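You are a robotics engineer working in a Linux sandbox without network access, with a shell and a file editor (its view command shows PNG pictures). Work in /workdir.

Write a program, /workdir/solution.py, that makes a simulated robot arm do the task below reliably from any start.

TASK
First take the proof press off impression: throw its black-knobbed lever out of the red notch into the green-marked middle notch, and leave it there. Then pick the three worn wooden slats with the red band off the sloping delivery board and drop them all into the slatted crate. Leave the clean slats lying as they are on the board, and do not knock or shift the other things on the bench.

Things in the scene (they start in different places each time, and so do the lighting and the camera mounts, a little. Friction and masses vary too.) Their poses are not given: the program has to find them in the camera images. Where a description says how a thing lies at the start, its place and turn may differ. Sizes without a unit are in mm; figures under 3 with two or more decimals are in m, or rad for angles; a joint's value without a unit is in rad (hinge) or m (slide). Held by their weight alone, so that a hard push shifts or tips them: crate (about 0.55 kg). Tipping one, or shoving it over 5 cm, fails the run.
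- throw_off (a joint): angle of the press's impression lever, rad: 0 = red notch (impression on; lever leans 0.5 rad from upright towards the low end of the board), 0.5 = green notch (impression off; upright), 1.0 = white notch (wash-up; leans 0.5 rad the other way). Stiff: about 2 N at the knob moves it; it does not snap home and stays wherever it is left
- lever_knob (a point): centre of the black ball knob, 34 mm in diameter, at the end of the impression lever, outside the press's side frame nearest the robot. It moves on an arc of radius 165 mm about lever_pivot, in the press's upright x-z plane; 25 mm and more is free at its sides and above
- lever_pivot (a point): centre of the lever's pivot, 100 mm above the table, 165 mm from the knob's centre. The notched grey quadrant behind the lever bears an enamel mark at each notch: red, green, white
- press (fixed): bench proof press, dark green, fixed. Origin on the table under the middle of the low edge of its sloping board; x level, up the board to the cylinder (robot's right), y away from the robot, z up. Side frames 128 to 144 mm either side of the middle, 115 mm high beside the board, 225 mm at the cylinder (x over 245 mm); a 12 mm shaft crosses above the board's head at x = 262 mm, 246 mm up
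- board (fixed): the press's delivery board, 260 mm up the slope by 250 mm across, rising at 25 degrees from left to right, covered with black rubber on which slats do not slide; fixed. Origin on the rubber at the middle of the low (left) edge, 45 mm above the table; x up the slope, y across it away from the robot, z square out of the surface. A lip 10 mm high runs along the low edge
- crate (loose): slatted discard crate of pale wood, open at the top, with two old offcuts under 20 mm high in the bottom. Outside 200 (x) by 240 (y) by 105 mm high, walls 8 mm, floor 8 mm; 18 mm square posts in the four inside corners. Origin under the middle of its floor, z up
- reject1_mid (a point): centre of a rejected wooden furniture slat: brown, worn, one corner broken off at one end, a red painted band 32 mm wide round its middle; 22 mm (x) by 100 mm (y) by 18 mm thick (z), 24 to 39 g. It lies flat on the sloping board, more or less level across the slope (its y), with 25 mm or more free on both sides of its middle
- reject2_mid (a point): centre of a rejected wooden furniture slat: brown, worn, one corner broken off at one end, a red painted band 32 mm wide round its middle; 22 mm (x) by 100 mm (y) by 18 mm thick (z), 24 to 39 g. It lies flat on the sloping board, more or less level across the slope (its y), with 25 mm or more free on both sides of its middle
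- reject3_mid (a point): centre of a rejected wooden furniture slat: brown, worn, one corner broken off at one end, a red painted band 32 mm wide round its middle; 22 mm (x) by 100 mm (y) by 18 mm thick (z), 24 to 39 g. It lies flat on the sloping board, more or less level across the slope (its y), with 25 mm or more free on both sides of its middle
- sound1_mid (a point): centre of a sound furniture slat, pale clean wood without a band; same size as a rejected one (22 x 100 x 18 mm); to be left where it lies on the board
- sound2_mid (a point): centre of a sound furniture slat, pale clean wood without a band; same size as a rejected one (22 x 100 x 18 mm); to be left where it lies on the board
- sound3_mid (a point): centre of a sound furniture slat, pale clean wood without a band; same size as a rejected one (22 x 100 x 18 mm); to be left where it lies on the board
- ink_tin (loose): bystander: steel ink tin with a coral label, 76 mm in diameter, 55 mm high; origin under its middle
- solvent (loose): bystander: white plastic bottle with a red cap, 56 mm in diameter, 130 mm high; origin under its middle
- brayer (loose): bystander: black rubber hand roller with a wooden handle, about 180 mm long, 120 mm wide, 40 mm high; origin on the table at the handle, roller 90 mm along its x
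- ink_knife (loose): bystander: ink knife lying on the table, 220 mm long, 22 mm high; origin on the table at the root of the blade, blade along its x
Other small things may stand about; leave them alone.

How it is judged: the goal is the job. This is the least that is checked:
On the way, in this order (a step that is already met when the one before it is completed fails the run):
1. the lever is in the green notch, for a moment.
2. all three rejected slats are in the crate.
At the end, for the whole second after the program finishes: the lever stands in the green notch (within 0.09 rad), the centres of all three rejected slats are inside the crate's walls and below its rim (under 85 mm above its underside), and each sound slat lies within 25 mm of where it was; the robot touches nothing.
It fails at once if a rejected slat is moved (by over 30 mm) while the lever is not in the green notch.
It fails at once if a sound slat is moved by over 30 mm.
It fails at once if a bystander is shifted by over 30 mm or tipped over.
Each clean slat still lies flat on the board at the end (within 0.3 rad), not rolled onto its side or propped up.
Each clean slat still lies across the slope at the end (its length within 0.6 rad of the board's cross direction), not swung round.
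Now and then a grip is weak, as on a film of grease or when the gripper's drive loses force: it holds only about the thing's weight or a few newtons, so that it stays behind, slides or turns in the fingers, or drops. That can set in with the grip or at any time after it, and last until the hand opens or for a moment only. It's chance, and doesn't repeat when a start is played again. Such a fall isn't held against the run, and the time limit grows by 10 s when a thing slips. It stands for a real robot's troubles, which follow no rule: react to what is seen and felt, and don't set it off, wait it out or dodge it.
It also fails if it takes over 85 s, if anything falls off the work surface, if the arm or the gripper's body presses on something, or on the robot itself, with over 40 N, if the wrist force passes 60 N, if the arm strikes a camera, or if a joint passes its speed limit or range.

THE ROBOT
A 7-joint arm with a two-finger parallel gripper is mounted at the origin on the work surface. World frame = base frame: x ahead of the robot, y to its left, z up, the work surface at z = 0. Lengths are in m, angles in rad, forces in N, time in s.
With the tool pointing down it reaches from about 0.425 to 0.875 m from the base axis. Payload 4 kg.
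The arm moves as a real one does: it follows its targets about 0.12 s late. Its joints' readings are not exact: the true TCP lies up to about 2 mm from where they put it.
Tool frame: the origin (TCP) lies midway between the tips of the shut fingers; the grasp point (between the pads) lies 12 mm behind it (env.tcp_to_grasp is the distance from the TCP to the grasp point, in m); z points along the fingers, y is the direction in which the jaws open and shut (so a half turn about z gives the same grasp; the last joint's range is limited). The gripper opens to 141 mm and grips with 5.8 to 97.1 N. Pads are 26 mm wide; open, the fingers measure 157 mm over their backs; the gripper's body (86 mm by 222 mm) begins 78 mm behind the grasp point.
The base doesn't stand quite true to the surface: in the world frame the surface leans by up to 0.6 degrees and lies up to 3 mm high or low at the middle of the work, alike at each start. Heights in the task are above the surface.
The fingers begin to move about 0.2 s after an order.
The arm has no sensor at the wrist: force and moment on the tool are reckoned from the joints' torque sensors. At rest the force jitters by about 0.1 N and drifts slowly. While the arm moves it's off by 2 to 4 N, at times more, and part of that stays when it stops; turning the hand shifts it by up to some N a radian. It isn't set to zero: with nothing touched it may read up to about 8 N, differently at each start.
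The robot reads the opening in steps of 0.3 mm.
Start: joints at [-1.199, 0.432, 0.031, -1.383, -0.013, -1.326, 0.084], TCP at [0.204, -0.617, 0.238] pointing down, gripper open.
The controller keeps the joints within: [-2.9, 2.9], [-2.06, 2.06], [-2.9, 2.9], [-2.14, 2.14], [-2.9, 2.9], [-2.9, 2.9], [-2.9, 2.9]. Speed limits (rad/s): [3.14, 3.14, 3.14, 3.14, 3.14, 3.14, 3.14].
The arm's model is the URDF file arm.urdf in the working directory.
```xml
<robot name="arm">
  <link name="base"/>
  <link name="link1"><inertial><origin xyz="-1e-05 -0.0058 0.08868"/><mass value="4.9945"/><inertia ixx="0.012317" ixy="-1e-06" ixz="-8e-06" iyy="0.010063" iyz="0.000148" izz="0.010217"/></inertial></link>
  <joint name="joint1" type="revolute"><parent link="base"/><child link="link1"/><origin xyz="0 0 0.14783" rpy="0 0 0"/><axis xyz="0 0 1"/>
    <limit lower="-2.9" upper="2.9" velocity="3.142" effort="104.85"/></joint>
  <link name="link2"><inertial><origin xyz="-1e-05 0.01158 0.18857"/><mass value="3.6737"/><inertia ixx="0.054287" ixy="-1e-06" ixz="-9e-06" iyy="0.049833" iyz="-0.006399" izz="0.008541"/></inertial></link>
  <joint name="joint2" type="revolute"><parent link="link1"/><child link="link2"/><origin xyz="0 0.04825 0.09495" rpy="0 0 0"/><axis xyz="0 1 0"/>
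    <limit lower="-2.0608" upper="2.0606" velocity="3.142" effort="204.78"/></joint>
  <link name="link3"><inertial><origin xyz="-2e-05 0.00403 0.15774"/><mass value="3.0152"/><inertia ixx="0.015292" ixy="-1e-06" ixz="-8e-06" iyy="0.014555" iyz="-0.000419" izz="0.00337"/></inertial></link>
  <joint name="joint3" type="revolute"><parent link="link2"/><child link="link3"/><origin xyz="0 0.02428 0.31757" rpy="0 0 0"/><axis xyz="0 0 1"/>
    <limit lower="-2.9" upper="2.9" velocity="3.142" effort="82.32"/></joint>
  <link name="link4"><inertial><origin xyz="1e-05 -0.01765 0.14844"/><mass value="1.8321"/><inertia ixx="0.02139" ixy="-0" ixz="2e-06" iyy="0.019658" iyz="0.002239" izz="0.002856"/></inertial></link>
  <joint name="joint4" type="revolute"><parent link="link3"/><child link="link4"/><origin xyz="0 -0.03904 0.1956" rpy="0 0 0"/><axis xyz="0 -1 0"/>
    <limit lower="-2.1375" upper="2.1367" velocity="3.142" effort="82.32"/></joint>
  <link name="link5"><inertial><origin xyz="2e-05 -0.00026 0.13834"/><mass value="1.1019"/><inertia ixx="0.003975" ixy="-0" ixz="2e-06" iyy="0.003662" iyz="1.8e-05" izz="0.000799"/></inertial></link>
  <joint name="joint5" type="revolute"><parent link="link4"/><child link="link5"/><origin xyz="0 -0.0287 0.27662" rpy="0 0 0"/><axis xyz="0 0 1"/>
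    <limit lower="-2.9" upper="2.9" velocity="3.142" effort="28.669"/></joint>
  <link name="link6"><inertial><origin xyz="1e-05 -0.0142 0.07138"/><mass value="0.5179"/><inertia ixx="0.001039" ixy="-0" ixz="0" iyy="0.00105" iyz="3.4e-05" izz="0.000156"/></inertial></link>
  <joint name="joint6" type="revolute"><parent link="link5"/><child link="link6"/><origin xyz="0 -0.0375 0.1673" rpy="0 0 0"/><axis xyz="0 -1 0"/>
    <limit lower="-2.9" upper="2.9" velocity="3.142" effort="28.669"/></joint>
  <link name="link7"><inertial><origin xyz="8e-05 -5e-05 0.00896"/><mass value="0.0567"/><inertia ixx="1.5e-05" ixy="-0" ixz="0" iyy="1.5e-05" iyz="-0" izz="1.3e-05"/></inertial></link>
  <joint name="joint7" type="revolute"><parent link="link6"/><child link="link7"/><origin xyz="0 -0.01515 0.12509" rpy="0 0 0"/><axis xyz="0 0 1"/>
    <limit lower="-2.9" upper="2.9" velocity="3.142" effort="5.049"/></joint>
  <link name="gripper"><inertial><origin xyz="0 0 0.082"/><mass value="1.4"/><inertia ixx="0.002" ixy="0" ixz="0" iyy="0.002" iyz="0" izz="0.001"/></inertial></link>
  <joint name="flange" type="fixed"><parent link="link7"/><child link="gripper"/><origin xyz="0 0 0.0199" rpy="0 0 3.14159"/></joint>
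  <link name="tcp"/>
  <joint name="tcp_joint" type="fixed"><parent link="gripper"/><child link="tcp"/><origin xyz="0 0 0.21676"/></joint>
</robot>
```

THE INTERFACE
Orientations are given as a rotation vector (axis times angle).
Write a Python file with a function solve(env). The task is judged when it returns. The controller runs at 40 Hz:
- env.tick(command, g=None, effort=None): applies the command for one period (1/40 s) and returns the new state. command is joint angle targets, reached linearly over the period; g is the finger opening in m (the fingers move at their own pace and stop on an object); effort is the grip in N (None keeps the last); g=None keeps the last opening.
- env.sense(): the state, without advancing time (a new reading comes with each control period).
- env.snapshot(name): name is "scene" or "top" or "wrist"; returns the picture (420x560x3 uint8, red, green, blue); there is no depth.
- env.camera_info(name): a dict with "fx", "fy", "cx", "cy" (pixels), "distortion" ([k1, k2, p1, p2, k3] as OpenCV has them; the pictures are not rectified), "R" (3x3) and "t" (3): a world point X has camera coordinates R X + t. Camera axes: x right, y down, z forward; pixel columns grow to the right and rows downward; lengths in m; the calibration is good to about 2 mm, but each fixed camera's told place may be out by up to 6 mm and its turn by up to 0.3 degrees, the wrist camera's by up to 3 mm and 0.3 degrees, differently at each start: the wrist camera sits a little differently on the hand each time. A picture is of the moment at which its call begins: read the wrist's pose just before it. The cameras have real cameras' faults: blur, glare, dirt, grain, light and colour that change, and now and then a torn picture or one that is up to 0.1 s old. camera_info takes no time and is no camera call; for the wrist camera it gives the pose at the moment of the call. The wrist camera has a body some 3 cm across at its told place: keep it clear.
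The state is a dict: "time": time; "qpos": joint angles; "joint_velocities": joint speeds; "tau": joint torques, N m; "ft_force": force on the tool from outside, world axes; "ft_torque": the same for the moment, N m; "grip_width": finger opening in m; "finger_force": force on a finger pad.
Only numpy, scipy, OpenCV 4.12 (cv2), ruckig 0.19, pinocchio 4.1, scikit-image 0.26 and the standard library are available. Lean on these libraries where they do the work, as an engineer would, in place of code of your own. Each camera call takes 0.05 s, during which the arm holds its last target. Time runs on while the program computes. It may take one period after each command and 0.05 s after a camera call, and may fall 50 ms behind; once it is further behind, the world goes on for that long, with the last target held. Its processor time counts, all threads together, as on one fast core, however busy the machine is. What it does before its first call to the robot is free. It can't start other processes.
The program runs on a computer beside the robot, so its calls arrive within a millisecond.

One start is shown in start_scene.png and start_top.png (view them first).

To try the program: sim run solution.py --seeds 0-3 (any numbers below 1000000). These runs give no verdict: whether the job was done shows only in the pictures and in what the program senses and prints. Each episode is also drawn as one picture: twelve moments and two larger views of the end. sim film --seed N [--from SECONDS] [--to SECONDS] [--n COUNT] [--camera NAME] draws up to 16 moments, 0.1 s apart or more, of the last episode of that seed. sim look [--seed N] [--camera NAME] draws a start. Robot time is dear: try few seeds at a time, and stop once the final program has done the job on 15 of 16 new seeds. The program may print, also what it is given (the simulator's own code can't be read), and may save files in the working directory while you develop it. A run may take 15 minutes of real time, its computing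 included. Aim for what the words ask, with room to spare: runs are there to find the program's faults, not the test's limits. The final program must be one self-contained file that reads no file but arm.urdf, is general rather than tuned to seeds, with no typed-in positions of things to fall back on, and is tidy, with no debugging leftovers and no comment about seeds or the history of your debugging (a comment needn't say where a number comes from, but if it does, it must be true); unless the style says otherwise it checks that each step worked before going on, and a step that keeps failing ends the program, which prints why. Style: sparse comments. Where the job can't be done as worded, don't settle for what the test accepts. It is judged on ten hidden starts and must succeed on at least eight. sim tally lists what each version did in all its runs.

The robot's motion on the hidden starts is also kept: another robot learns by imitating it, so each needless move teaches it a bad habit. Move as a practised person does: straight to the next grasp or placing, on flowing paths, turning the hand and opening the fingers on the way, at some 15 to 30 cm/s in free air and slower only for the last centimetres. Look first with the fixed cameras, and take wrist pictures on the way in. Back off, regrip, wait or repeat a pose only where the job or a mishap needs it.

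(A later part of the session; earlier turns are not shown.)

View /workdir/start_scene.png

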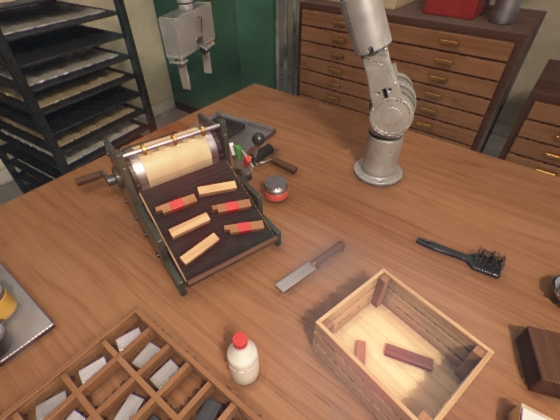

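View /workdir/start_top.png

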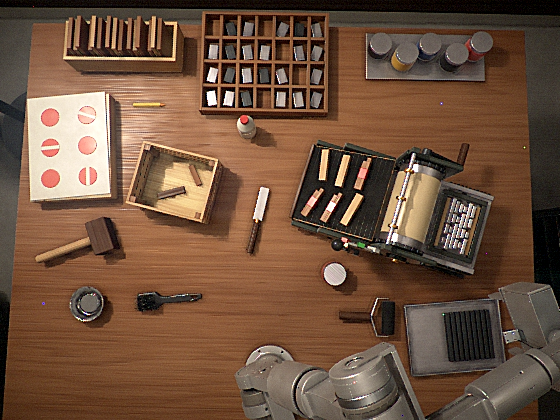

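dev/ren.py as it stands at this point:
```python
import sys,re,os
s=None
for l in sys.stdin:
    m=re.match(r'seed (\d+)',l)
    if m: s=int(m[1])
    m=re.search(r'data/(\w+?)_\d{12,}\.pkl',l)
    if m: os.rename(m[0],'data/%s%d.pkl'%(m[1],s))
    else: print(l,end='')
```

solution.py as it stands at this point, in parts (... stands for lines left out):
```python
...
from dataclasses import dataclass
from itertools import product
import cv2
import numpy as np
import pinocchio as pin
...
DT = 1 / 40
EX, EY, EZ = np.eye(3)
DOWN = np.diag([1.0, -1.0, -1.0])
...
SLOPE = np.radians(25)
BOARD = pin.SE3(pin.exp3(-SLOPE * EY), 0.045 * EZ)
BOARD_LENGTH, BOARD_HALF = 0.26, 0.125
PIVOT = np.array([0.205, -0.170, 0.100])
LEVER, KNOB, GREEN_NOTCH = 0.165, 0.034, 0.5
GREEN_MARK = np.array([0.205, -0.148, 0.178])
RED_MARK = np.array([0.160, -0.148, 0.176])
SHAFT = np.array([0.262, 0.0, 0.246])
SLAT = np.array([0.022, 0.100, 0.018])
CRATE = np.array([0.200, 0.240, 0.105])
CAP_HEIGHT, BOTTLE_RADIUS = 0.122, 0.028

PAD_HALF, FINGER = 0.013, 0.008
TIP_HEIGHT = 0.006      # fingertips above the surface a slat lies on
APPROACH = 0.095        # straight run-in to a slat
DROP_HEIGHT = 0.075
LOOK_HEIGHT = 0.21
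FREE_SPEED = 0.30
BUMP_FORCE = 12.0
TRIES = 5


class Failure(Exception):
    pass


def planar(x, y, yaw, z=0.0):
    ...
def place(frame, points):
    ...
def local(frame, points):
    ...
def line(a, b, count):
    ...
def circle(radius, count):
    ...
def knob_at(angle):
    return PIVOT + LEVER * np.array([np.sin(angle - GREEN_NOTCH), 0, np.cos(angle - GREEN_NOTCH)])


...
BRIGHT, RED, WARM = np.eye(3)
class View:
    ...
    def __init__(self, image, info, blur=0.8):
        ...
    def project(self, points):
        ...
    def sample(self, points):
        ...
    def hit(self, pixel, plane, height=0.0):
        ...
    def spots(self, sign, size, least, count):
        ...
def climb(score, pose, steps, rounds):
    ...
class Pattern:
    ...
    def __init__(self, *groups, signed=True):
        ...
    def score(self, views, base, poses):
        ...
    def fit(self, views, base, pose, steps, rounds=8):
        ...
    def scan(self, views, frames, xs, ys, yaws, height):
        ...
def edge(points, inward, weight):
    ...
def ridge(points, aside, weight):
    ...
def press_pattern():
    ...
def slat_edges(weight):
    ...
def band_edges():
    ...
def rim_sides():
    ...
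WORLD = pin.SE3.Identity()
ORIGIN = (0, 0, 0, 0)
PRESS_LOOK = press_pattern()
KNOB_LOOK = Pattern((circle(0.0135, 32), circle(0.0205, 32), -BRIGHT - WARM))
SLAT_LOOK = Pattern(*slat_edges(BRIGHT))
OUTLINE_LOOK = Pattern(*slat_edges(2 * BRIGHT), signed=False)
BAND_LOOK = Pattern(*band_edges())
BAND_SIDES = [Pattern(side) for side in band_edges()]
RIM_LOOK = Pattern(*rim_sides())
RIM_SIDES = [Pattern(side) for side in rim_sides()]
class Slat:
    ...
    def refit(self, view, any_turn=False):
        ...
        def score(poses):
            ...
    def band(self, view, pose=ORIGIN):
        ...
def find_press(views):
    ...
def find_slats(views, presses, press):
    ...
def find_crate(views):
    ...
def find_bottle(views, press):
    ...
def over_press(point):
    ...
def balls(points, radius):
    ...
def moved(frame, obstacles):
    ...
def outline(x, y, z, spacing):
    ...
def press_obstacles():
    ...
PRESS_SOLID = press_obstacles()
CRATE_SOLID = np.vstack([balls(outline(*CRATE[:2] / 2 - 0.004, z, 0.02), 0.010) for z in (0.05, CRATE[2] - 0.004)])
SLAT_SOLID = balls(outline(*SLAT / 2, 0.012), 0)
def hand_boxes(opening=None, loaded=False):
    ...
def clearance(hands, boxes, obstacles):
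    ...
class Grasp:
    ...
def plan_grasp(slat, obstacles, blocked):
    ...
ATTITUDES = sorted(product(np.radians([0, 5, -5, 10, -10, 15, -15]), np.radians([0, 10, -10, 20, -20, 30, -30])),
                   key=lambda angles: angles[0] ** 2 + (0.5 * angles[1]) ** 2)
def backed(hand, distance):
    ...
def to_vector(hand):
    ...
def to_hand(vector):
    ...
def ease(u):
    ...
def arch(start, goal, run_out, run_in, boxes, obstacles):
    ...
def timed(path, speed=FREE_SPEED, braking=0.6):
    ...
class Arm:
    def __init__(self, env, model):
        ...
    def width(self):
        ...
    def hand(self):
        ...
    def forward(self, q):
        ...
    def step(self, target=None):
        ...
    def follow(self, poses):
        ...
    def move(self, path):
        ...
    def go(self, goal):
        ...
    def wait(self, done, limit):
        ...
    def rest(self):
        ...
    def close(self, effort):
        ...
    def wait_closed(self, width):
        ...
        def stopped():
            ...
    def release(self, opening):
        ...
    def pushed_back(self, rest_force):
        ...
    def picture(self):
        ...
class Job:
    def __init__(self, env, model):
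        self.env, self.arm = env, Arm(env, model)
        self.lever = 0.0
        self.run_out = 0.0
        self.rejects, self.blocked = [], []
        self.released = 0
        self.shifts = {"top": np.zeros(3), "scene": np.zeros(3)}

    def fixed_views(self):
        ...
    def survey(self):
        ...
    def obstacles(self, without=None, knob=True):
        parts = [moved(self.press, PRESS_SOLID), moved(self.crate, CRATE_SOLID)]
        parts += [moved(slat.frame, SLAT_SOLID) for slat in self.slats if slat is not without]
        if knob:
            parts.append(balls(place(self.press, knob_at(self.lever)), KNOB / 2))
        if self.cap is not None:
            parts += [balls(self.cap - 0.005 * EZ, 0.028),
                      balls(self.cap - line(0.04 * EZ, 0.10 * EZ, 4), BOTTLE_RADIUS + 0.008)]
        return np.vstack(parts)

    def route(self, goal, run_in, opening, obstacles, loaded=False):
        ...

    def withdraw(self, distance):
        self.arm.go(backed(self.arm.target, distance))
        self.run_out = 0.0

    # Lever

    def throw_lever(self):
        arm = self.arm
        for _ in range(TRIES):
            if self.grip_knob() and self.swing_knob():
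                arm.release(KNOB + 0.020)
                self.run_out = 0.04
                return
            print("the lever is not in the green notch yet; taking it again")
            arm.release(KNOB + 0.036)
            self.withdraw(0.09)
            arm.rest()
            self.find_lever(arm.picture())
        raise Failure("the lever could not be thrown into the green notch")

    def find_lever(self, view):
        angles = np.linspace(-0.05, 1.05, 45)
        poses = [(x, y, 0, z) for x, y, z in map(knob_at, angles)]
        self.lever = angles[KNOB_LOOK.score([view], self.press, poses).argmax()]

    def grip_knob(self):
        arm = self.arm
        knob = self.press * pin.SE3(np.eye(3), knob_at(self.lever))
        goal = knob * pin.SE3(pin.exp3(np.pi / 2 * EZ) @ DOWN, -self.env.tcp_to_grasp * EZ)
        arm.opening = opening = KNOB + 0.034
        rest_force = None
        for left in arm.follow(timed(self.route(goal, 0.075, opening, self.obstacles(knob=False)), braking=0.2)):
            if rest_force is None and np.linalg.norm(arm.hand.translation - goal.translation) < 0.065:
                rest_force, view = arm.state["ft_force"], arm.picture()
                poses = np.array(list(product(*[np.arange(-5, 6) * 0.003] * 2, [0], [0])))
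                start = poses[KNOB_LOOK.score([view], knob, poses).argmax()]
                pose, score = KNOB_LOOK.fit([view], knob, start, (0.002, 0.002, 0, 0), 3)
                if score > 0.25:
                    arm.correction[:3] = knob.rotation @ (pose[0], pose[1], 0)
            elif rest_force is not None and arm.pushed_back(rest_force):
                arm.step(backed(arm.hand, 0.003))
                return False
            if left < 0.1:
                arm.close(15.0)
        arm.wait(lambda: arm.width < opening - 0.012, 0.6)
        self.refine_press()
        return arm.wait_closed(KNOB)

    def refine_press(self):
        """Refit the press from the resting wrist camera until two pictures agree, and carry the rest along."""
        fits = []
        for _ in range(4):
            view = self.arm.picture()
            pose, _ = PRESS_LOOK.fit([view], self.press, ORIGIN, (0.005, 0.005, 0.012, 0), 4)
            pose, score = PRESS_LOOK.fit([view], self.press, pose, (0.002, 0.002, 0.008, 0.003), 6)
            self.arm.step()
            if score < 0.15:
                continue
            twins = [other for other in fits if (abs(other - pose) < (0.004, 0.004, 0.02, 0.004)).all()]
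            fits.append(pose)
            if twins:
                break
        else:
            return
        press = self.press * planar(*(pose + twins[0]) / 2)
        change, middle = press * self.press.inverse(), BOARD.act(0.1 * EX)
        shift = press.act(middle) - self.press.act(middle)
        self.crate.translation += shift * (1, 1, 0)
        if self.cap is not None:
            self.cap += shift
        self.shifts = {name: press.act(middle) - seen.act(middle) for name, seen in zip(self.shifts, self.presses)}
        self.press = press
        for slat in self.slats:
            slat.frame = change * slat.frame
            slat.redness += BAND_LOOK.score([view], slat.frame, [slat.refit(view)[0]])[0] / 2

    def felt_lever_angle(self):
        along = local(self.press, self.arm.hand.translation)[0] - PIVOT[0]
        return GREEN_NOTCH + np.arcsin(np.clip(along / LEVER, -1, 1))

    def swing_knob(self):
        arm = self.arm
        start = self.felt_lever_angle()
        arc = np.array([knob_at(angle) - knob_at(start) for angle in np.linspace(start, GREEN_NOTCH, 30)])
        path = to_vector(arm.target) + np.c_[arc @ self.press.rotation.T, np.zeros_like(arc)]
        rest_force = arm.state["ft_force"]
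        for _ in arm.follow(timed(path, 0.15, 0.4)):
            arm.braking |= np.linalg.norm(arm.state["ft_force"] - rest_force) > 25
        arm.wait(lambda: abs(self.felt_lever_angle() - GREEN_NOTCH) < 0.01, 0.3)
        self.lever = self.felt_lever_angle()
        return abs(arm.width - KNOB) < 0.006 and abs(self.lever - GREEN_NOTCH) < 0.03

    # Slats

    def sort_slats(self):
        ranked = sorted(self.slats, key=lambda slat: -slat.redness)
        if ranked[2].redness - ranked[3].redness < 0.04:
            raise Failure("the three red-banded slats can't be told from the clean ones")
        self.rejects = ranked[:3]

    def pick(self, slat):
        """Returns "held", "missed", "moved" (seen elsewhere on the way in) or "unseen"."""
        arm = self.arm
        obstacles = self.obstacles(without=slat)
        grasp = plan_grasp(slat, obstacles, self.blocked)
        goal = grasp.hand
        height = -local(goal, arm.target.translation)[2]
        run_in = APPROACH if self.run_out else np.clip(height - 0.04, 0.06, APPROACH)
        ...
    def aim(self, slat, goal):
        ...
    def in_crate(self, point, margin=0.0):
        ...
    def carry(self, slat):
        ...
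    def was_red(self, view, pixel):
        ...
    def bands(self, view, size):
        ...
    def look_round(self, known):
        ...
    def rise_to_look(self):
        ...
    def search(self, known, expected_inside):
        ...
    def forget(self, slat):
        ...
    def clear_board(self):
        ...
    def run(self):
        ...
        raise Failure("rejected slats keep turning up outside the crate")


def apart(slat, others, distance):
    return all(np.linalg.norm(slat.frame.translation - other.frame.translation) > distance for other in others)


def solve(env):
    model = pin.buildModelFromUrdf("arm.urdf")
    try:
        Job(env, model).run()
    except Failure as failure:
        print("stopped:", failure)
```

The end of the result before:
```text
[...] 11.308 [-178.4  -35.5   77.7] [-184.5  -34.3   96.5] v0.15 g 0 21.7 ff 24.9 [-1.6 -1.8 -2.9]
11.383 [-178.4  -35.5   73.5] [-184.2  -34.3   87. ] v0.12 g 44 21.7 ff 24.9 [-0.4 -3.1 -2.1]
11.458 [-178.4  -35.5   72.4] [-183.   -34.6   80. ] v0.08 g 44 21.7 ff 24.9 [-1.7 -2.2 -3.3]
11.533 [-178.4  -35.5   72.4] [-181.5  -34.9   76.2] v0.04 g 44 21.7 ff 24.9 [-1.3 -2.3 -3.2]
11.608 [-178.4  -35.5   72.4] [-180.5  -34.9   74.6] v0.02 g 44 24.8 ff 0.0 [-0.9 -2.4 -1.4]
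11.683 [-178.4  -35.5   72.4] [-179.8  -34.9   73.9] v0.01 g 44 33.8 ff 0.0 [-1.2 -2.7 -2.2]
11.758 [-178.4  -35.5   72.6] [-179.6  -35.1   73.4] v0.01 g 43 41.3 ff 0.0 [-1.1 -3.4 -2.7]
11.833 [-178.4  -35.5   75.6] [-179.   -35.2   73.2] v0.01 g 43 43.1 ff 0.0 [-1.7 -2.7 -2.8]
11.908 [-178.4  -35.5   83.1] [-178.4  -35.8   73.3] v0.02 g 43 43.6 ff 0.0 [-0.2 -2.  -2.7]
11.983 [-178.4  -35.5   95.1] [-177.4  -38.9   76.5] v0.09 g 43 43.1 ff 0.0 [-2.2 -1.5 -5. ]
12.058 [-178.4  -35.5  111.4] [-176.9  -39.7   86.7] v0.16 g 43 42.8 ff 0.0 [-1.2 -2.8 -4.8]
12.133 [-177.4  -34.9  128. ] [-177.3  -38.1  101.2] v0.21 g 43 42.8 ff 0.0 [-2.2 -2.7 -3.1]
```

```bash
cd /workdir; python3 - <<'E'
s=open('solution.py').read()
def rep(a,b,n=1):
    global s
    assert s.count(a)>=1,a
    s=s.replace(a,b)
def cut(a,b,new):
    global s
    i=s.index(a);j=s.index(b,i);s=s[:i]+new+s[j:]
rep('''    return PIVOT + LEVER * np.array([np.sin(angle - GREEN_NOTCH), 0, np.cos(angle - GREEN_NOTCH)])
''','''    """The knob's frame in the press's, z along the lever."""
    return pin.SE3(pin.exp3((angle - GREEN_NOTCH) * EY), PIVOT) * planar(0, 0, 0, LEVER)
''')
rep("place(self.press, knob_at(self.lever))","(self.press * knob_at(self.lever)).translation")
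rep("BUMP_FORCE = 12.0","BUMP_FORCE = 10.0")
cut("    def throw_lever","    # Slats",'''    def throw_lever(self):
        arm = self.arm
        for _ in range(TRIES):
            if self.grip_knob() and self.swing_knob():
                return
            print("the lever is not in the green notch yet; taking it again")
            arm.release(KNOB + 0.034)
            self.withdraw(0.09)
            arm.rest()
            view, angles = arm.picture(), np.linspace(-0.05, 1.05, 45)
            self.lever = max(angles, key=lambda a: KNOB_LOOK.score([view], self.press * knob_at(a), [ORIGIN])[0])
        raise Failure("the lever could not be thrown into the green notch")

    def grip_knob(self):
        arm = self.arm
        knob = self.press * knob_at(self.lever)
        goal = knob * pin.SE3(pin.exp3(np.pi / 2 * EZ) @ DOWN, -self.env.tcp_to_grasp * EZ)
        arm.opening = opening = KNOB + 0.034
        rest_force = None
        for left in arm.follow(timed(self.route(goal, 0.075, opening, self.obstacles(knob=False)), braking=0.2)):
            if rest_force is None and np.linalg.norm(arm.hand.translation - goal.translation) < 0.065:
                rest_force, view = arm.state["ft_force"], arm.picture()
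                poses = np.array(list(product(*[np.arange(-5, 6) * 0.003] * 2, [0], [0])))
                start = poses[KNOB_LOOK.score([view], knob, poses).argmax()]
                pose, score = KNOB_LOOK.fit([view], knob, start, (0.002, 0.002, 0, 0), 3)
                if score > 0.2:
                    arm.correction[:3] = knob.rotation @ (pose[0], pose[1], 0)
            elif rest_force is not None and arm.pushed_back(rest_force):
                arm.step(backed(arm.hand, 0.003))
                return False
            if left < 0.1:
                arm.close(15.0)
        arm.wait(lambda: arm.width < opening - 0.003, 0.6)
        self.refine_press()
        return arm.wait_closed(KNOB)

    def swing_knob(self):
        arm = self.arm
        start = self.felt_lever_angle()
        hold = (self.press * knob_at(start)).inverse() * arm.target
        angles = np.linspace(start, GREEN_NOTCH + ARM_GIVE / LEVER, 30)
        path = np.array([to_vector(self.press * knob_at(angle) * hold) for angle in angles])
        rest_force = arm.state["ft_force"]
        for _ in arm.follow(timed(path, 0.2, 0.5)):
            arm.braking |= np.linalg.norm(arm.state["ft_force"] - rest_force) > 25
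        arm.wait(lambda: abs(self.felt_lever_angle() - GREEN_NOTCH) < 0.02, 0.3)
        held = abs(arm.width - KNOB) < 0.006
        arm.opening = KNOB + 0.020
        arm.wait(lambda: arm.width > KNOB + 0.001, 0.2)
        knob = arm.hand.act(-self.env.tcp_to_grasp * EZ)
        self.refine_press()
        arm.release(arm.opening)
        self.lever, self.run_out = self.felt_lever_angle(knob), 0.04
        return held and abs(self.lever - GREEN_NOTCH) < 0.04

    def felt_lever_angle(self, knob=None):
        if knob is None:
            knob = self.arm.hand.act(-self.env.tcp_to_grasp * EZ)
        x, _, z = local(self.press, knob) - PIVOT
        return GREEN_NOTCH + np.arctan2(x, z)

    def refine_press(self):
        """Refit the press to the resting wrist views so far, once two pictures in a row agree."""
        before = None
        for _ in range(4):
            view = self.arm.picture()
            pose, score = PRESS_LOOK.fit([view], self.press, ORIGIN, (0.005, 0.005, 0.012, 0), 6)
            self.arm.step()
            if score > 0.15 and before is not None and (abs(pose - before) <= (0.003, 0.003, 0.015, 0)).all():
                break
            before = pose
        else:
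            return
        self.press_views.append(view)
        if len(self.press_views) > 1:
            pose = (pose[0] / 2, pose[1] / 2, pose[2] / 2, 0)
            for _ in range(2):
                pose, _ = PRESS_LOOK.fit(self.press_views, self.press, pose, (0.0015, 0.0015, 0.005, 0.002), 4)
                self.arm.step()
        self.move_press(self.press * planar(*pose))
        for slat in self.slats:
            slat.redness += BAND_LOOK.score([view], slat.frame, [slat.refit(view)[0]])[0] / 3
            self.arm.step()

    def move_press(self, press):
        """Whatever the fixed cameras located shares the correction."""
        change, middle = press * self.press.inverse(), BOARD.act(0.1 * EX)
        shift = press.act(middle) - self.press.act(middle)
        self.crate.translation += shift
        if self.cap is not None:
            self.cap += shift
        for slat in self.slats:
            slat.frame = change * slat.frame
        self.shifts = {name: press.act(middle) - seen.act(middle) for name, seen in zip(self.shifts, self.presses)}
        self.press = press

''')
rep("FREE_SPEED = 0.30\n","FREE_SPEED = 0.30\nARM_GIVE = 0.002        # the arm stops about this far short when it pushes the lever\n")
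rep("self.rejects, self.blocked = [], []","self.rejects, self.blocked, self.press_views = [], [], []")
rep('''            slat.redness += BAND_LOOK.score([view], slat.frame, [slat.refit(view)[0]])[0] / 3
            self.arm.step()
''','''            slat.redness += BAND_LOOK.score([view], slat.frame, [ORIGIN])[0] / 3
''')
open('solution.py','w').write(s)
E
cat > dev/drop.py <<'E'
exec(open('dev/wrap.py').read().replace('def solve(','def solve0('))
def setup(e,j):
    rng=np.random.default_rng(int(abs(e.sense()['ft_force'][0])*1e6))
    st=dict(t=None,n=0,done=set())
    c=J.carry
    def carry(self,slat):
        st['t']=None
        if id(slat) not in st['done']:
            st['done'].add(id(slat));dt=rng.uniform(0.05,1.25);st['t']=self.arm.state['time']+dt;print('   FORCED DROP at +%.2f'%dt)
        return c(self,slat)
    J.carry=carry
    e.hook=lambda g: 0.032 if st['t'] and 0<e.sense()['time']-st['t']<0.2 else g
def solve(env): solve0(env,setup)
E
sim run dev/drop.py --seeds 0-3 | python3 dev/ren.py | sed 's/array//g;s/np.False_/F/g;s/np.True_/T/g'
```

```text
seed 0: ran (47.93 s, 1.45 s of it while the program computed)
  peaks (forces smoothed over 0.04 s; joint_speed as a share of its limit): {'wrist_N': 59.11, 'joint_speed': 0.4}
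  printed:
     0.00 survey None [580.4  60.5   0. ]
     4.65 refine_press None (([578. ,  60.7,   0. ]), [([-6.9, -1.4,  0. ]), ([2.7, 2.5, 0. ])], [-0.12, -0.11, -0.11, 0.18, 0.32, 0.38])
     4.78 grip_knob True (([-4.4,  2.9, -2.1]), 0.0333, ([ 129.7, -164.9,  236.2]))
     6.45 refine_press None (([578.2,  61.7,   1.3]), [([-6.1, -0.3,  1.3]), ([3.5, 3.6, 1.3])], [-0.16, -0.12, -0.11, 0.18, 0.32, 0.41])
     6.45 swing_knob True (np.float64(0.465), 0.0521)
     8.35 aim None (([-3. ,  0.7, -0. ]), ([ 0. , -0.3, -1.3]))
     9.60 pick held (0.0219, 24.858944714069366)
       FORCED DROP at +0.85
    11.28 carry False 
    the slat was lost from the grip ; looking for it
           bands [(([638.6,  34. ,  74.8]), 180, 0.51, T), (([654.9, -18.5, 100.3]), 18, 0.55, T)]
           bands [(([663.7, -15.6,  99.9]), 18, 0.32, T), (([645.9,  37.8,  73.8]), 0, 0.18, T), (([607.5, 636.8,  10.3]), 40, 0.12, F)]
           bands [(([ 311.9, -273.8,   10.3]), 81, 0.12, F), (([654.1, -20.2, 101. ]), 19, 0.42, T), (([586.7, 129.6,  10.3]), 14, 0.28, F), (([636.2,  33.9,  74.6]), 179, 0.38, T), (([606.5, 226.9,  22.3]), 55, 0.14, F)]
    14.71 aim unseen (([0., 0., 0.]), ([0., 0., 0.]))
    14.96 pick unseen (0.122, 0.0)
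    the slat was unseen ; looking for it
           bands [(([597. , 146.6,  10.3]), 8, 0.1, F)]
           bands []
           bands [(([655. , -19.9, 100.9]), 19, 0.35, T), (([587.3, 130.4,  10.3]), 13, 0.25, F), (([635.8,  34. ,  74.5]), 0, 0.37, T), (([604.1, 221.9,  22.3]), 148, 0.07, F)]
    18.80 aim moved (([0., 0., 0.]), ([0., 0., 0.]))
    the fingers met something on the way down
    19.05 pick moved (0.031, 8.70112300861365)
    20.90 aim None (([ 1.1, -2.6,  0.7]), ([-0. ,  0.8,  6. ]))
    the fingers met something on the way down
    21.88 pick held (0.0227, 23.454438681001193)
    22.40 carry False 
    the slat was lost from the grip ; looking for it
           bands [(([588. , 135.1,  10.3]), 11, 0.4, F)]
           bands [(([663.4, -14.7,  99.4]), 19, 0.25, T)]
           bands [(([585.3, 129. ,  10.3]), 12, 0.32, F), (([654.2, -20.1, 101. ]), 19, 0.39, T), (([636.1,  36.2,  73.5]), 2, 0.27, T), (([606.6, 227.2,  22.3]), 54, 0.17, F)]
    25.02 aim None (([ 0.4,  3.6, -1. ]), ([-0. ,  0.3,  2.6]))
    26.18 pick held (0.0227, 24.07458303960084)
    28.25 carry True 
    29.80 aim None (([ 7.3, -1. ,  0.2]), ([ 0.1, -0.4, -1.4]))
    31.07 pick held (0.0219, 24.605112403651788)
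       FORCED DROP at +0.61
    32.50 carry False 
    the slat was lost from the grip ; looking for it
           bands [(([555.5, 228.4,  22.3]), 36, 0.46, F), (([629.7, 116.7,  10.3]), 7, 0.33, F), (([654. , -18.1, 100.1]), 18, 0.56, T), (([623.3, 395.1,  22.3]), 99, 0.12, F)]
           bands [(([559.5, 228.2,  22.3]), 35, 0.46, F), (([664.1, -15.6,  99.9]), 18, 0.31, T), (([637.6, 124.5,  10.3]), 177, 0.14, F)]
           bands [(([ 312.7, -273.3,   10.3]), 81, 0.16, F), (([654.5, -20.1, 101. ]), 19, 0.41, T), (([552.3, 226.6,  22.3]), 37, 0.37, F), (([626.7, 122.5,  10.3]), 172, 0.24, F)]
    35.44 aim moved (([0., 0., 0.]), ([0., 0., 0.]))
    the fingers met something on the way down
    35.72 pick moved (0.0348, 6.298570431681583)
    36.67 aim None (([-1.3, -1.3,  0.4]), ([0., 0., 0.]))
    the fingers met something on the way down
    36.82 pick missed (0.0366, 21.204155618324876)
    the slat was missed ; looking for it
           bands [(([631.7, 127.7,  10.3]), 173, 0.36, F)]
           bands [(([561. , 229.3,  22.3]), 36, 0.46, F)]
           bands [(([551.8, 226.1,  22.3]), 37, 0.42, F), (([654.5, -19.9, 100.9]), 19, 0.38, T), (([626.8, 123.4,  10.3]), 169, 0.23, F)]
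    40.16 aim None (([-0.8,  3.1, -0.8]), ([-0. , -0.2, -1.3]))
    the fingers met something on the way down
    40.48 pick missed (0.0372, 17.01840835274197)
    the slat was missed ; looking for it
           bands [(([631.6, 128. ,  10.3]), 173, 0.37, F), (([646.5, 241.2,  22.3]), 166, 0.14, F)]
           bands [(([561.2, 229.7,  22.3]), 36, 0.46, F)]
           bands [(([552. , 226.2,  22.3]), 38, 0.43, F), (([654.5, -19.8, 100.9]), 19, 0.27, T), (([626.8, 122.3,  10.3]), 171, 0.26, F)]
    43.81 aim None (([-0.3,  2.7, -0.7]), ([-0. , -0.1, -0.9]))
    the fingers met something on the way down
    44.13 pick missed (0.0343, 17.349512308719568)
    the slat was missed ; looking for it
           bands [(([630.9, 128.3,  10.3]), 175, 0.35, F), (([645.6, 242.7,  22.3]), 154, 0.17, F)]
           bands [(([560.8, 229.4,  22.3]), 36, 0.46, F), (([660. , -12.9,  98.2]), 25, 0.23, T)]
           bands [(([551.9, 226.3,  22.3]), 38, 0.42, F), (([654.4, -19.9, 100.9]), 19, 0.33, T), (([626.9, 122.3,  10.3]), 172, 0.26, F)]
    stopped a rejected slat could not be brought to the crate
seed 1: ran (45.58 s, 1.18 s of it while the program computed)
  peaks (forces smoothed over 0.04 s; joint_speed as a share of its limit): {'wrist_N': 21.06, 'joint_speed': 0.48}
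  printed:
     0.00 survey None [577.7 -13.8   0. ]
     4.47 refine_press None (([578.8, -16.8,   0. ]), [([ 3.8, -5. , -0. ]), ([-7.6,  2.6,  0. ])], [-0.14, -0.12, -0.11, 0.38, 0.39, 0.4])
     4.59 grip_knob True (([ 0.3, -3.9,  2.1]), 0.0333, ([ 131.4, -167.5,  238.7]))
     6.07 refine_press None (([581.5, -16.1,   1. ]), [([ 5.9, -4.4,  1. ]), ([-5.5,  3.2,  1. ])], [-0.16, -0.13, -0.12, 0.42, 0.44, 0.45])
     6.07 swing_knob True (np.float64(0.515), 0.0521)
     7.99 aim None (([-2.4, -1. , -0. ]), ([ 0. , -0.1, -0.5]))
     9.24 pick held (0.0217, 24.988629519939423)
       FORCED DROP at +1.23
    11.29 carry False 
    the slat was lost from the grip ; looking for it
           bands [(([587.8, 127.5,  10. ]), 25, 0.39, F)]
           bands [(([529.8, -57.3,  73.7]), 1, 0.27, T), (([ 646.3, -106.7,   99.8]), 172, 0.14, T), (([593.7, 131.6,  10. ]), 32, 0.4, F)]
           bands [(([520.9, -62.2,  75.8]), 3, 0.42, T), (([585.9, 124.5,  10. ]), 27, 0.43, F), (([ 639.5, -111.4,  101.8]), 173, 0.4, T), (([594.9, 269.3,  22. ]), 99, 0.09, F)]
    14.14 aim None (([5.7, 0.4, 0.9]), ([0.1, 0.3, 1.8]))
    15.37 pick held (0.0227, 23.448115614924063)
    17.34 carry True 
    19.32 aim None (([-1. ,  0.7,  0. ]), ([ 0. , -0.2, -0.9]))
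    20.57 pick held (0.0219, 24.984710812568665)
       FORCED DROP at +1.18
    22.57 carry False 
    the slat was lost from the grip ; looking for it
           bands [(([545.3, 220.8,  22. ]), 11, 0.23, F), (([570.1, 295.2,  22. ]), 43, 0.08, F)]
           bands [(([551.5, 223.7,  22. ]), 18, 0.29, F), (([ 646.5, -106.6,   99.8]), 172, 0.1, T)]
           bands [(([544.1, 212.6,  22. ]), 1, 0.4, F), (([ 639.7, -111.4,  101.8]), 173, 0.4, T), (([568.2, 292.6,  22. ]), 37, 0.35, F)]
    26.05 aim None (([-3.3, -0.6,  0. ]), ([ 0.,  0., -0.]))
    27.32 pick held (0.0217, 24.991866946220398)
       FORCED DROP at +0.27
    28.40 carry False 
    the slat was lost from the grip ; looking for it
           bands [(([641.2, -36.7,  67.1]), 175, 0.44, T)]
           bands [(([647.8, -38.3,  68. ]), 179, 0.4, T), (([551.2, 223.8,  22. ]), 18, 0.29, F), (([577.8, 298.6,  22. ]), 34, 0.35, F)]
           bands [(([638.4, -41.1,  69.1]), 178, 0.43, T), (([544.3, 212.4,  22. ]), 1, 0.38, F), (([568.6, 292.8,  22. ]), 38, 0.38, F), (([ 330.4, -211.9,   10. ]), 67, 0.13, F)]
    30.48 aim None (([0.7, 0.5, 0. ]), ([ 0. , -0.2, -0.8]))
    the fingers met something on the way down
    31.21 pick held (0.0286, 7.810180459055118)
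    31.73 carry False 
    the slat was lost from the grip ; looking for it
           bands [(([640.8, -36.5,  67. ]), 175, 0.47, T)]
           bands [(([647.8, -38.4,  68.1]), 180, 0.4, T)]
           bands [(([638.2, -40.8,  68.9]), 179, 0.43, T), (([544.4, 212.4,  22. ]), 1, 0.39, F), (([568.5, 293.1,  22. ]), 38, 0.37, F)]
    34.02 aim None (([ 3.7, -0.6,  0.7]), ([-0.3, -1. , -4.8]))
    the fingers met something on the way down
    34.73 pick missed (0.0307, 7.926796904076642)
    the slat was missed ; looking for it
           bands [(([642.6, -36.9,  67.2]), 174, 0.42, T)]
           bands [(([647.8, -38.2,  67.9]), 180, 0.39, T), (([578.4, 298.7,  22. ]), 40, 0.38, F), (([551.2, 223.7,  22. ]), 18, 0.29, F)]
           bands [(([638.5, -41. ,  69. ]), 179, 0.42, T), (([544.5, 212.4,  22. ]), 1, 0.38, F), (([568.4, 292.8,  22. ]), 38, 0.37, F)]
    37.96 aim None (([-1.4,  1.7, -0. ]), ([-0. ,  0.2,  1. ]))
    the fingers met something on the way down
    38.68 pick held (0.0273, 7.628796932694968)
    39.21 carry False 
    the slat was lost from the grip ; looking for it
           bands [(([640.9, -37.1,  67.3]), 175, 0.46, T), (([646.6, 257.8,  22. ]), 27, 0.11, F)]
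           bands [(([647.8, -38.3,  68. ]), 0, 0.41, T), (([551.4, 223.8,  22. ]), 18, 0.29, F), (([578.4, 297.5,  22. ]), 38, 0.35, F)]
           bands [(([638.1, -40.6,  68.8]), 179, 0.43, T), (([544.2, 213.1,  22. ]), 0, 0.39, F), (([568.7, 293.1,  22. ]), 38, 0.37, F)]
    41.48 aim None (([ 0.5, -0.3,  0. ]), ([ 0. , -0.4, -2. ]))
    the fingers met something on the way down
    42.23 pick held (0.0289, 8.940143783111125)
    42.75 carry False 
    the slat was lost from the grip ; looking for it
           bands [(([641. , -36.2,  66.8]), 175, 0.47, T)]
           bands [(([648. , -37.5,  67.6]), 1, 0.41, T)]
           bands [(([637.9, -39.8,  68.4]), 6, 0.44, T), (([544.4, 212.4,  22. ]), 1, 0.39, F), (([568.4, 293.1,  22. ]), 38, 0.38, F)]
    stopped a rejected slat could not be brought to the crate
seed 2: ran (42.99 s, 0.77 s of it while the program computed)
  peaks (forces smoothed over 0.04 s; joint_speed as a share of its limit): {'wrist_N': 12.43, 'joint_speed': 0.5}
  printed:
     0.00 survey None [ 580.4 -140.9    0. ]
     4.14 refine_press None (([ 575.8, -144.2,    0. ]), [([-6.9,  0.3,  0. ]), ([ -4.4, -14.9,   0. ])], [-0.1, -0.08, -0.06, 0.37, 0.46, 0.6])
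     4.27 grip_knob True (([-6.4, -2.3,  1.8]), 0.0333, ([ 132.4, -168.5,  236.6]))
     5.77 refine_press None (([ 577.2, -144.6,    3.3]), [([-5.5, -0.1,  3.3]), ([ -3. , -15.4,   3.3])], [-0.1, -0.08, -0.06, 0.39, 0.52, 0.68])
     5.77 swing_knob True (np.float64(0.505), 0.0529)
     7.59 aim None (([-4.2, -2. ,  0. ]), ([0. , 0.5, 2.1]))
     8.84 pick held (0.0217, 24.960232079029083)
       FORCED DROP at +0.38
    10.04 carry False 
    the slat was lost from the grip ; looking for it
           bands [(([ 624.3, -187.9,   74.4]), 174, 0.56, T), (([ 604. , -311.3,  132.8]), 2, 0.22, T), (([538.5, -80.9,  12.3]), 158, 0.41, F)]
           bands [(([ 614.7, -315.4,  133.8]), 4, 0.52, T), (([ 632.9, -189. ,   74.3]), 174, 0.38, T), (([612.8, 444.5,  24.3]), 139, 0.08, F)]
           bands [(([ 607.6, -319.3,  136.1]), 3, 0.22, T), (([ 625. , -195.6,   77.9]), 175, 0.25, T), (([573.6, 253.6,  24.3]), 145, 0.12, F)]
    12.32 aim None (([ 0.5, -0.5, -0. ]), ([ 0. ,  0. , -0.2]))
    13.59 pick held (0.0183, 24.60711543557736)
    16.12 carry True 
    18.49 aim None (([-4., -5.,  0.]), ([0. , 0.3, 1.3]))
    19.77 pick held (0.0217, 24.994448125362396)
       FORCED DROP at +1.06
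    21.64 carry False 
    the slat was lost from the grip ; looking for it
           bands [(([586. , 151.1,  12.3]), 118, 0.34, F)]
           bands [(([ 614.4, -314.9,  133.6]), 3, 0.5, T), (([541.5, 274.8,  24.3]), 173, 0.46, F), (([593.7, 150.9,  12.3]), 119, 0.34, F)]
           bands [(([524.8, 258. ,  24.3]), 170, 0.4, F), (([ 607.6, -319.3,  136.1]), 3, 0.23, T), (([582.3, 138.5,  12.3]), 119, 0.08, F)]
    24.51 aim None (([-6. , -7.5,  2.9]), ([ 0.2, -0.2, -1.5]))
    25.76 pick held (0.0219, 24.75973513118106)
    28.16 carry True 
    31.13 aim None (([-0., -5.,  0.]), ([-0.,  0., -0.]))
    32.41 pick held (0.0217, 24.986486434936523)
       FORCED DROP at +0.40
    33.61 carry False 
    the slat was lost from the grip ; looking for it
           bands [(([ 607.1, -251.6,  105.1]), 1, 0.5, T)]
           bands [(([ 615. , -253.5,  105.3]), 2, 0.47, T), (([542.9, 274.1,  24.3]), 170, 0.52, F), (([559.4, 336.7,  24.3]), 37, 0.44, F), (([ 407.6, -699.9,   12.3]), 8, 0.11, F)]
           bands [(([525. , 258.4,  24.3]), 170, 0.32, F), (([ 607.1, -259.3,  108.6]), 2, 0.15, T), (([540.6, 319.2,  24.3]), 36, 0.38, F)]
    35.62 aim None (([ 1.9, -0. , -0. ]), ([-0.1, -0.6, -2.7]))
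    36.77 pick held (0.0219, 24.80130672454834)
    40.08 carry True 
           bands [(([532.4, 269.7,  24.3]), 168, 0.48, F), (([549.4, 329.8,  24.3]), 38, 0.46, F), (([527. , 399.9,  24.3]), 178, 0.31, F)]
           bands [(([542.9, 273.8,  24.3]), 170, 0.48, F), (([530.6, 405.1,  24.3]), 90, 0.08, F)]
           bands [(([524.8, 258.4,  24.3]), 170, 0.29, F), (([517.5, 389.1,  24.3]), 174, 0.35, F), (([540.2, 318.4,  24.3]), 35, 0.37, F)]
    done: lever at 0.51 rad, 3 slats let go in the crate, 3 seen in it
seed 3: ran (37.02 s, 0.79 s of it while the program computed)
  peaks (forces smoothed over 0.04 s; joint_speed as a share of its limit): {'wrist_N': 15.44, 'joint_speed': 0.4}
  printed:
     0.00 survey None [536.9 -99.6   0. ]
     4.18 refine_press None (([537. , -96.3,   0. ]), [([-1.1,  4.9,  0. ]), ([-3.1, -2.2,  0. ])], [-0.17, -0.16, -0.15, 0.19, 0.36, 0.46])
     4.38 grip_knob False (([-3.6, -8.6,  4.7]), 0.0206, ([ 143.4, -147.7,  257.2]))
    the lever is not in the green notch yet; taking it again
     8.01 refine_press None (([537.3, -96.3,   0. ]), [([-0.7,  4.9,  0. ]), ([-2.7, -2.2,  0. ])], [-0.16, -0.14, -0.14, 0.25, 0.43, 0.55])
     8.08 grip_knob True (([ 0.7, -0.8,  0.3]), 0.0333, ([ 149. , -169.3,  243.2]))
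     9.41 refine_press None (([538.3, -95.6,   2. ]), [([0.4, 5.6, 2. ]), ([-1.7, -1.5,  2. ])], [-0.16, -0.15, -0.14, 0.29, 0.47, 0.61])
     9.41 swing_knob True (np.float64(0.5), 0.0521)
    11.36 aim None (([-0.7, -2. , -0. ]), ([-0. , -0.4, -1.7]))
    12.58 pick held (0.0217, 24.83209937810898)
       FORCED DROP at +0.43
    13.83 carry False 
    the slat was lost from the grip ; looking for it
           bands [(([569.3,  45.1,  11. ]), 154, 0.52, F)]
           bands [(([ 594.6, -196.5,  103.1]), 161, 0.21, T)]
           bands []
    16.26 aim None (([-2.,  2.,  0.]), ([0. , 0. , 0.4]))
    17.53 pick held (0.0178, 24.975116550922394)
    19.76 carry True 
    21.96 aim None (([-5.5,  0.4, -0. ]), ([0. , 0. , 0.2]))
    23.23 pick held (0.0217, 25.00327616930008)
       FORCED DROP at +1.00
    25.03 carry False 
    the slat was lost from the grip ; looking for it
           bands [(([418.2, 275.8,  23. ]), 25, 0.52, F)]
           bands [(([458. , 169.1,  11. ]), 178, 0.45, F), (([417.6, 275.3,  23. ]), 129, 0.18, F), (([ 594.9, -196.5,  103.1]), 161, 0.12, T), (([ 584.9, -134.2,   74.2]), 135, 0.08, T)]
           bands [(([412.2, 269.7,  23. ]), 29, 0.36, F)]
    27.59 aim moved (([0., 0., 0.]), ([0., 0., 0.]))
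    27.84 pick moved (0.031, 0.0)
    27.89 aim moved (([0., 0., 0.]), ([0., 0., 0.]))
    28.14 pick moved (0.0338, 0.0)
    28.92 aim None (([-0.7,  1.8, -0.5]), ([ 0. , -0.1, -0.5]))
    the fingers met something on the way down
    29.57 pick missed (0.031, 7.889928021768355)
    the slat was missed ; looking for it
           bands [(([420.9, 289.5,  23. ]), 25, 0.23, F), (([453.8, 171.9,  11. ]), 170, 0.18, F)]
           bands [(([422.7, 282.3,  23. ]), 25, 0.52, F), (([ 594.8, -196.8,  103.3]), 161, 0.13, T)]
           bands [(([410.8, 276. ,  23. ]), 29, 0.36, F), (([447.9, 154.4,  11. ]), 11, 0.08, F)]
    33.42 aim unseen (([0., 0., 0.]), ([0., 0., 0.]))
    33.67 pick unseen (0.031, 0.0)
    the slat was unseen ; looking for it
           bands [(([448. , 174.1,  11. ]), 159, 0.14, F)]
           bands [(([423. , 282.7,  23. ]), 26, 0.48, F), (([ 594.5, -196.8,  103.3]), 161, 0.24, T), (([ 442.4, -276.7,  142.8]), 38, 0.07, T), (([ 470.1, -275.4,  141.8]), 147, 0.09, T)]
           bands [(([410.8, 276. ,  23. ]), 29, 0.37, F), (([447.4, 154. ,  11. ]), 11, 0.08, F)]
    stopped a rejected slat could not be brought to the crate
seed 0 drawn, picture: /workdir/pics/film_26_0.png
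seed 1 drawn, picture: /workdir/pics/film_26_1.png
seed 2 drawn, picture: /workdir/pics/film_26_2.png
seed 3 drawn, picture: /workdir/pics/film_26_3.png
4 run
```

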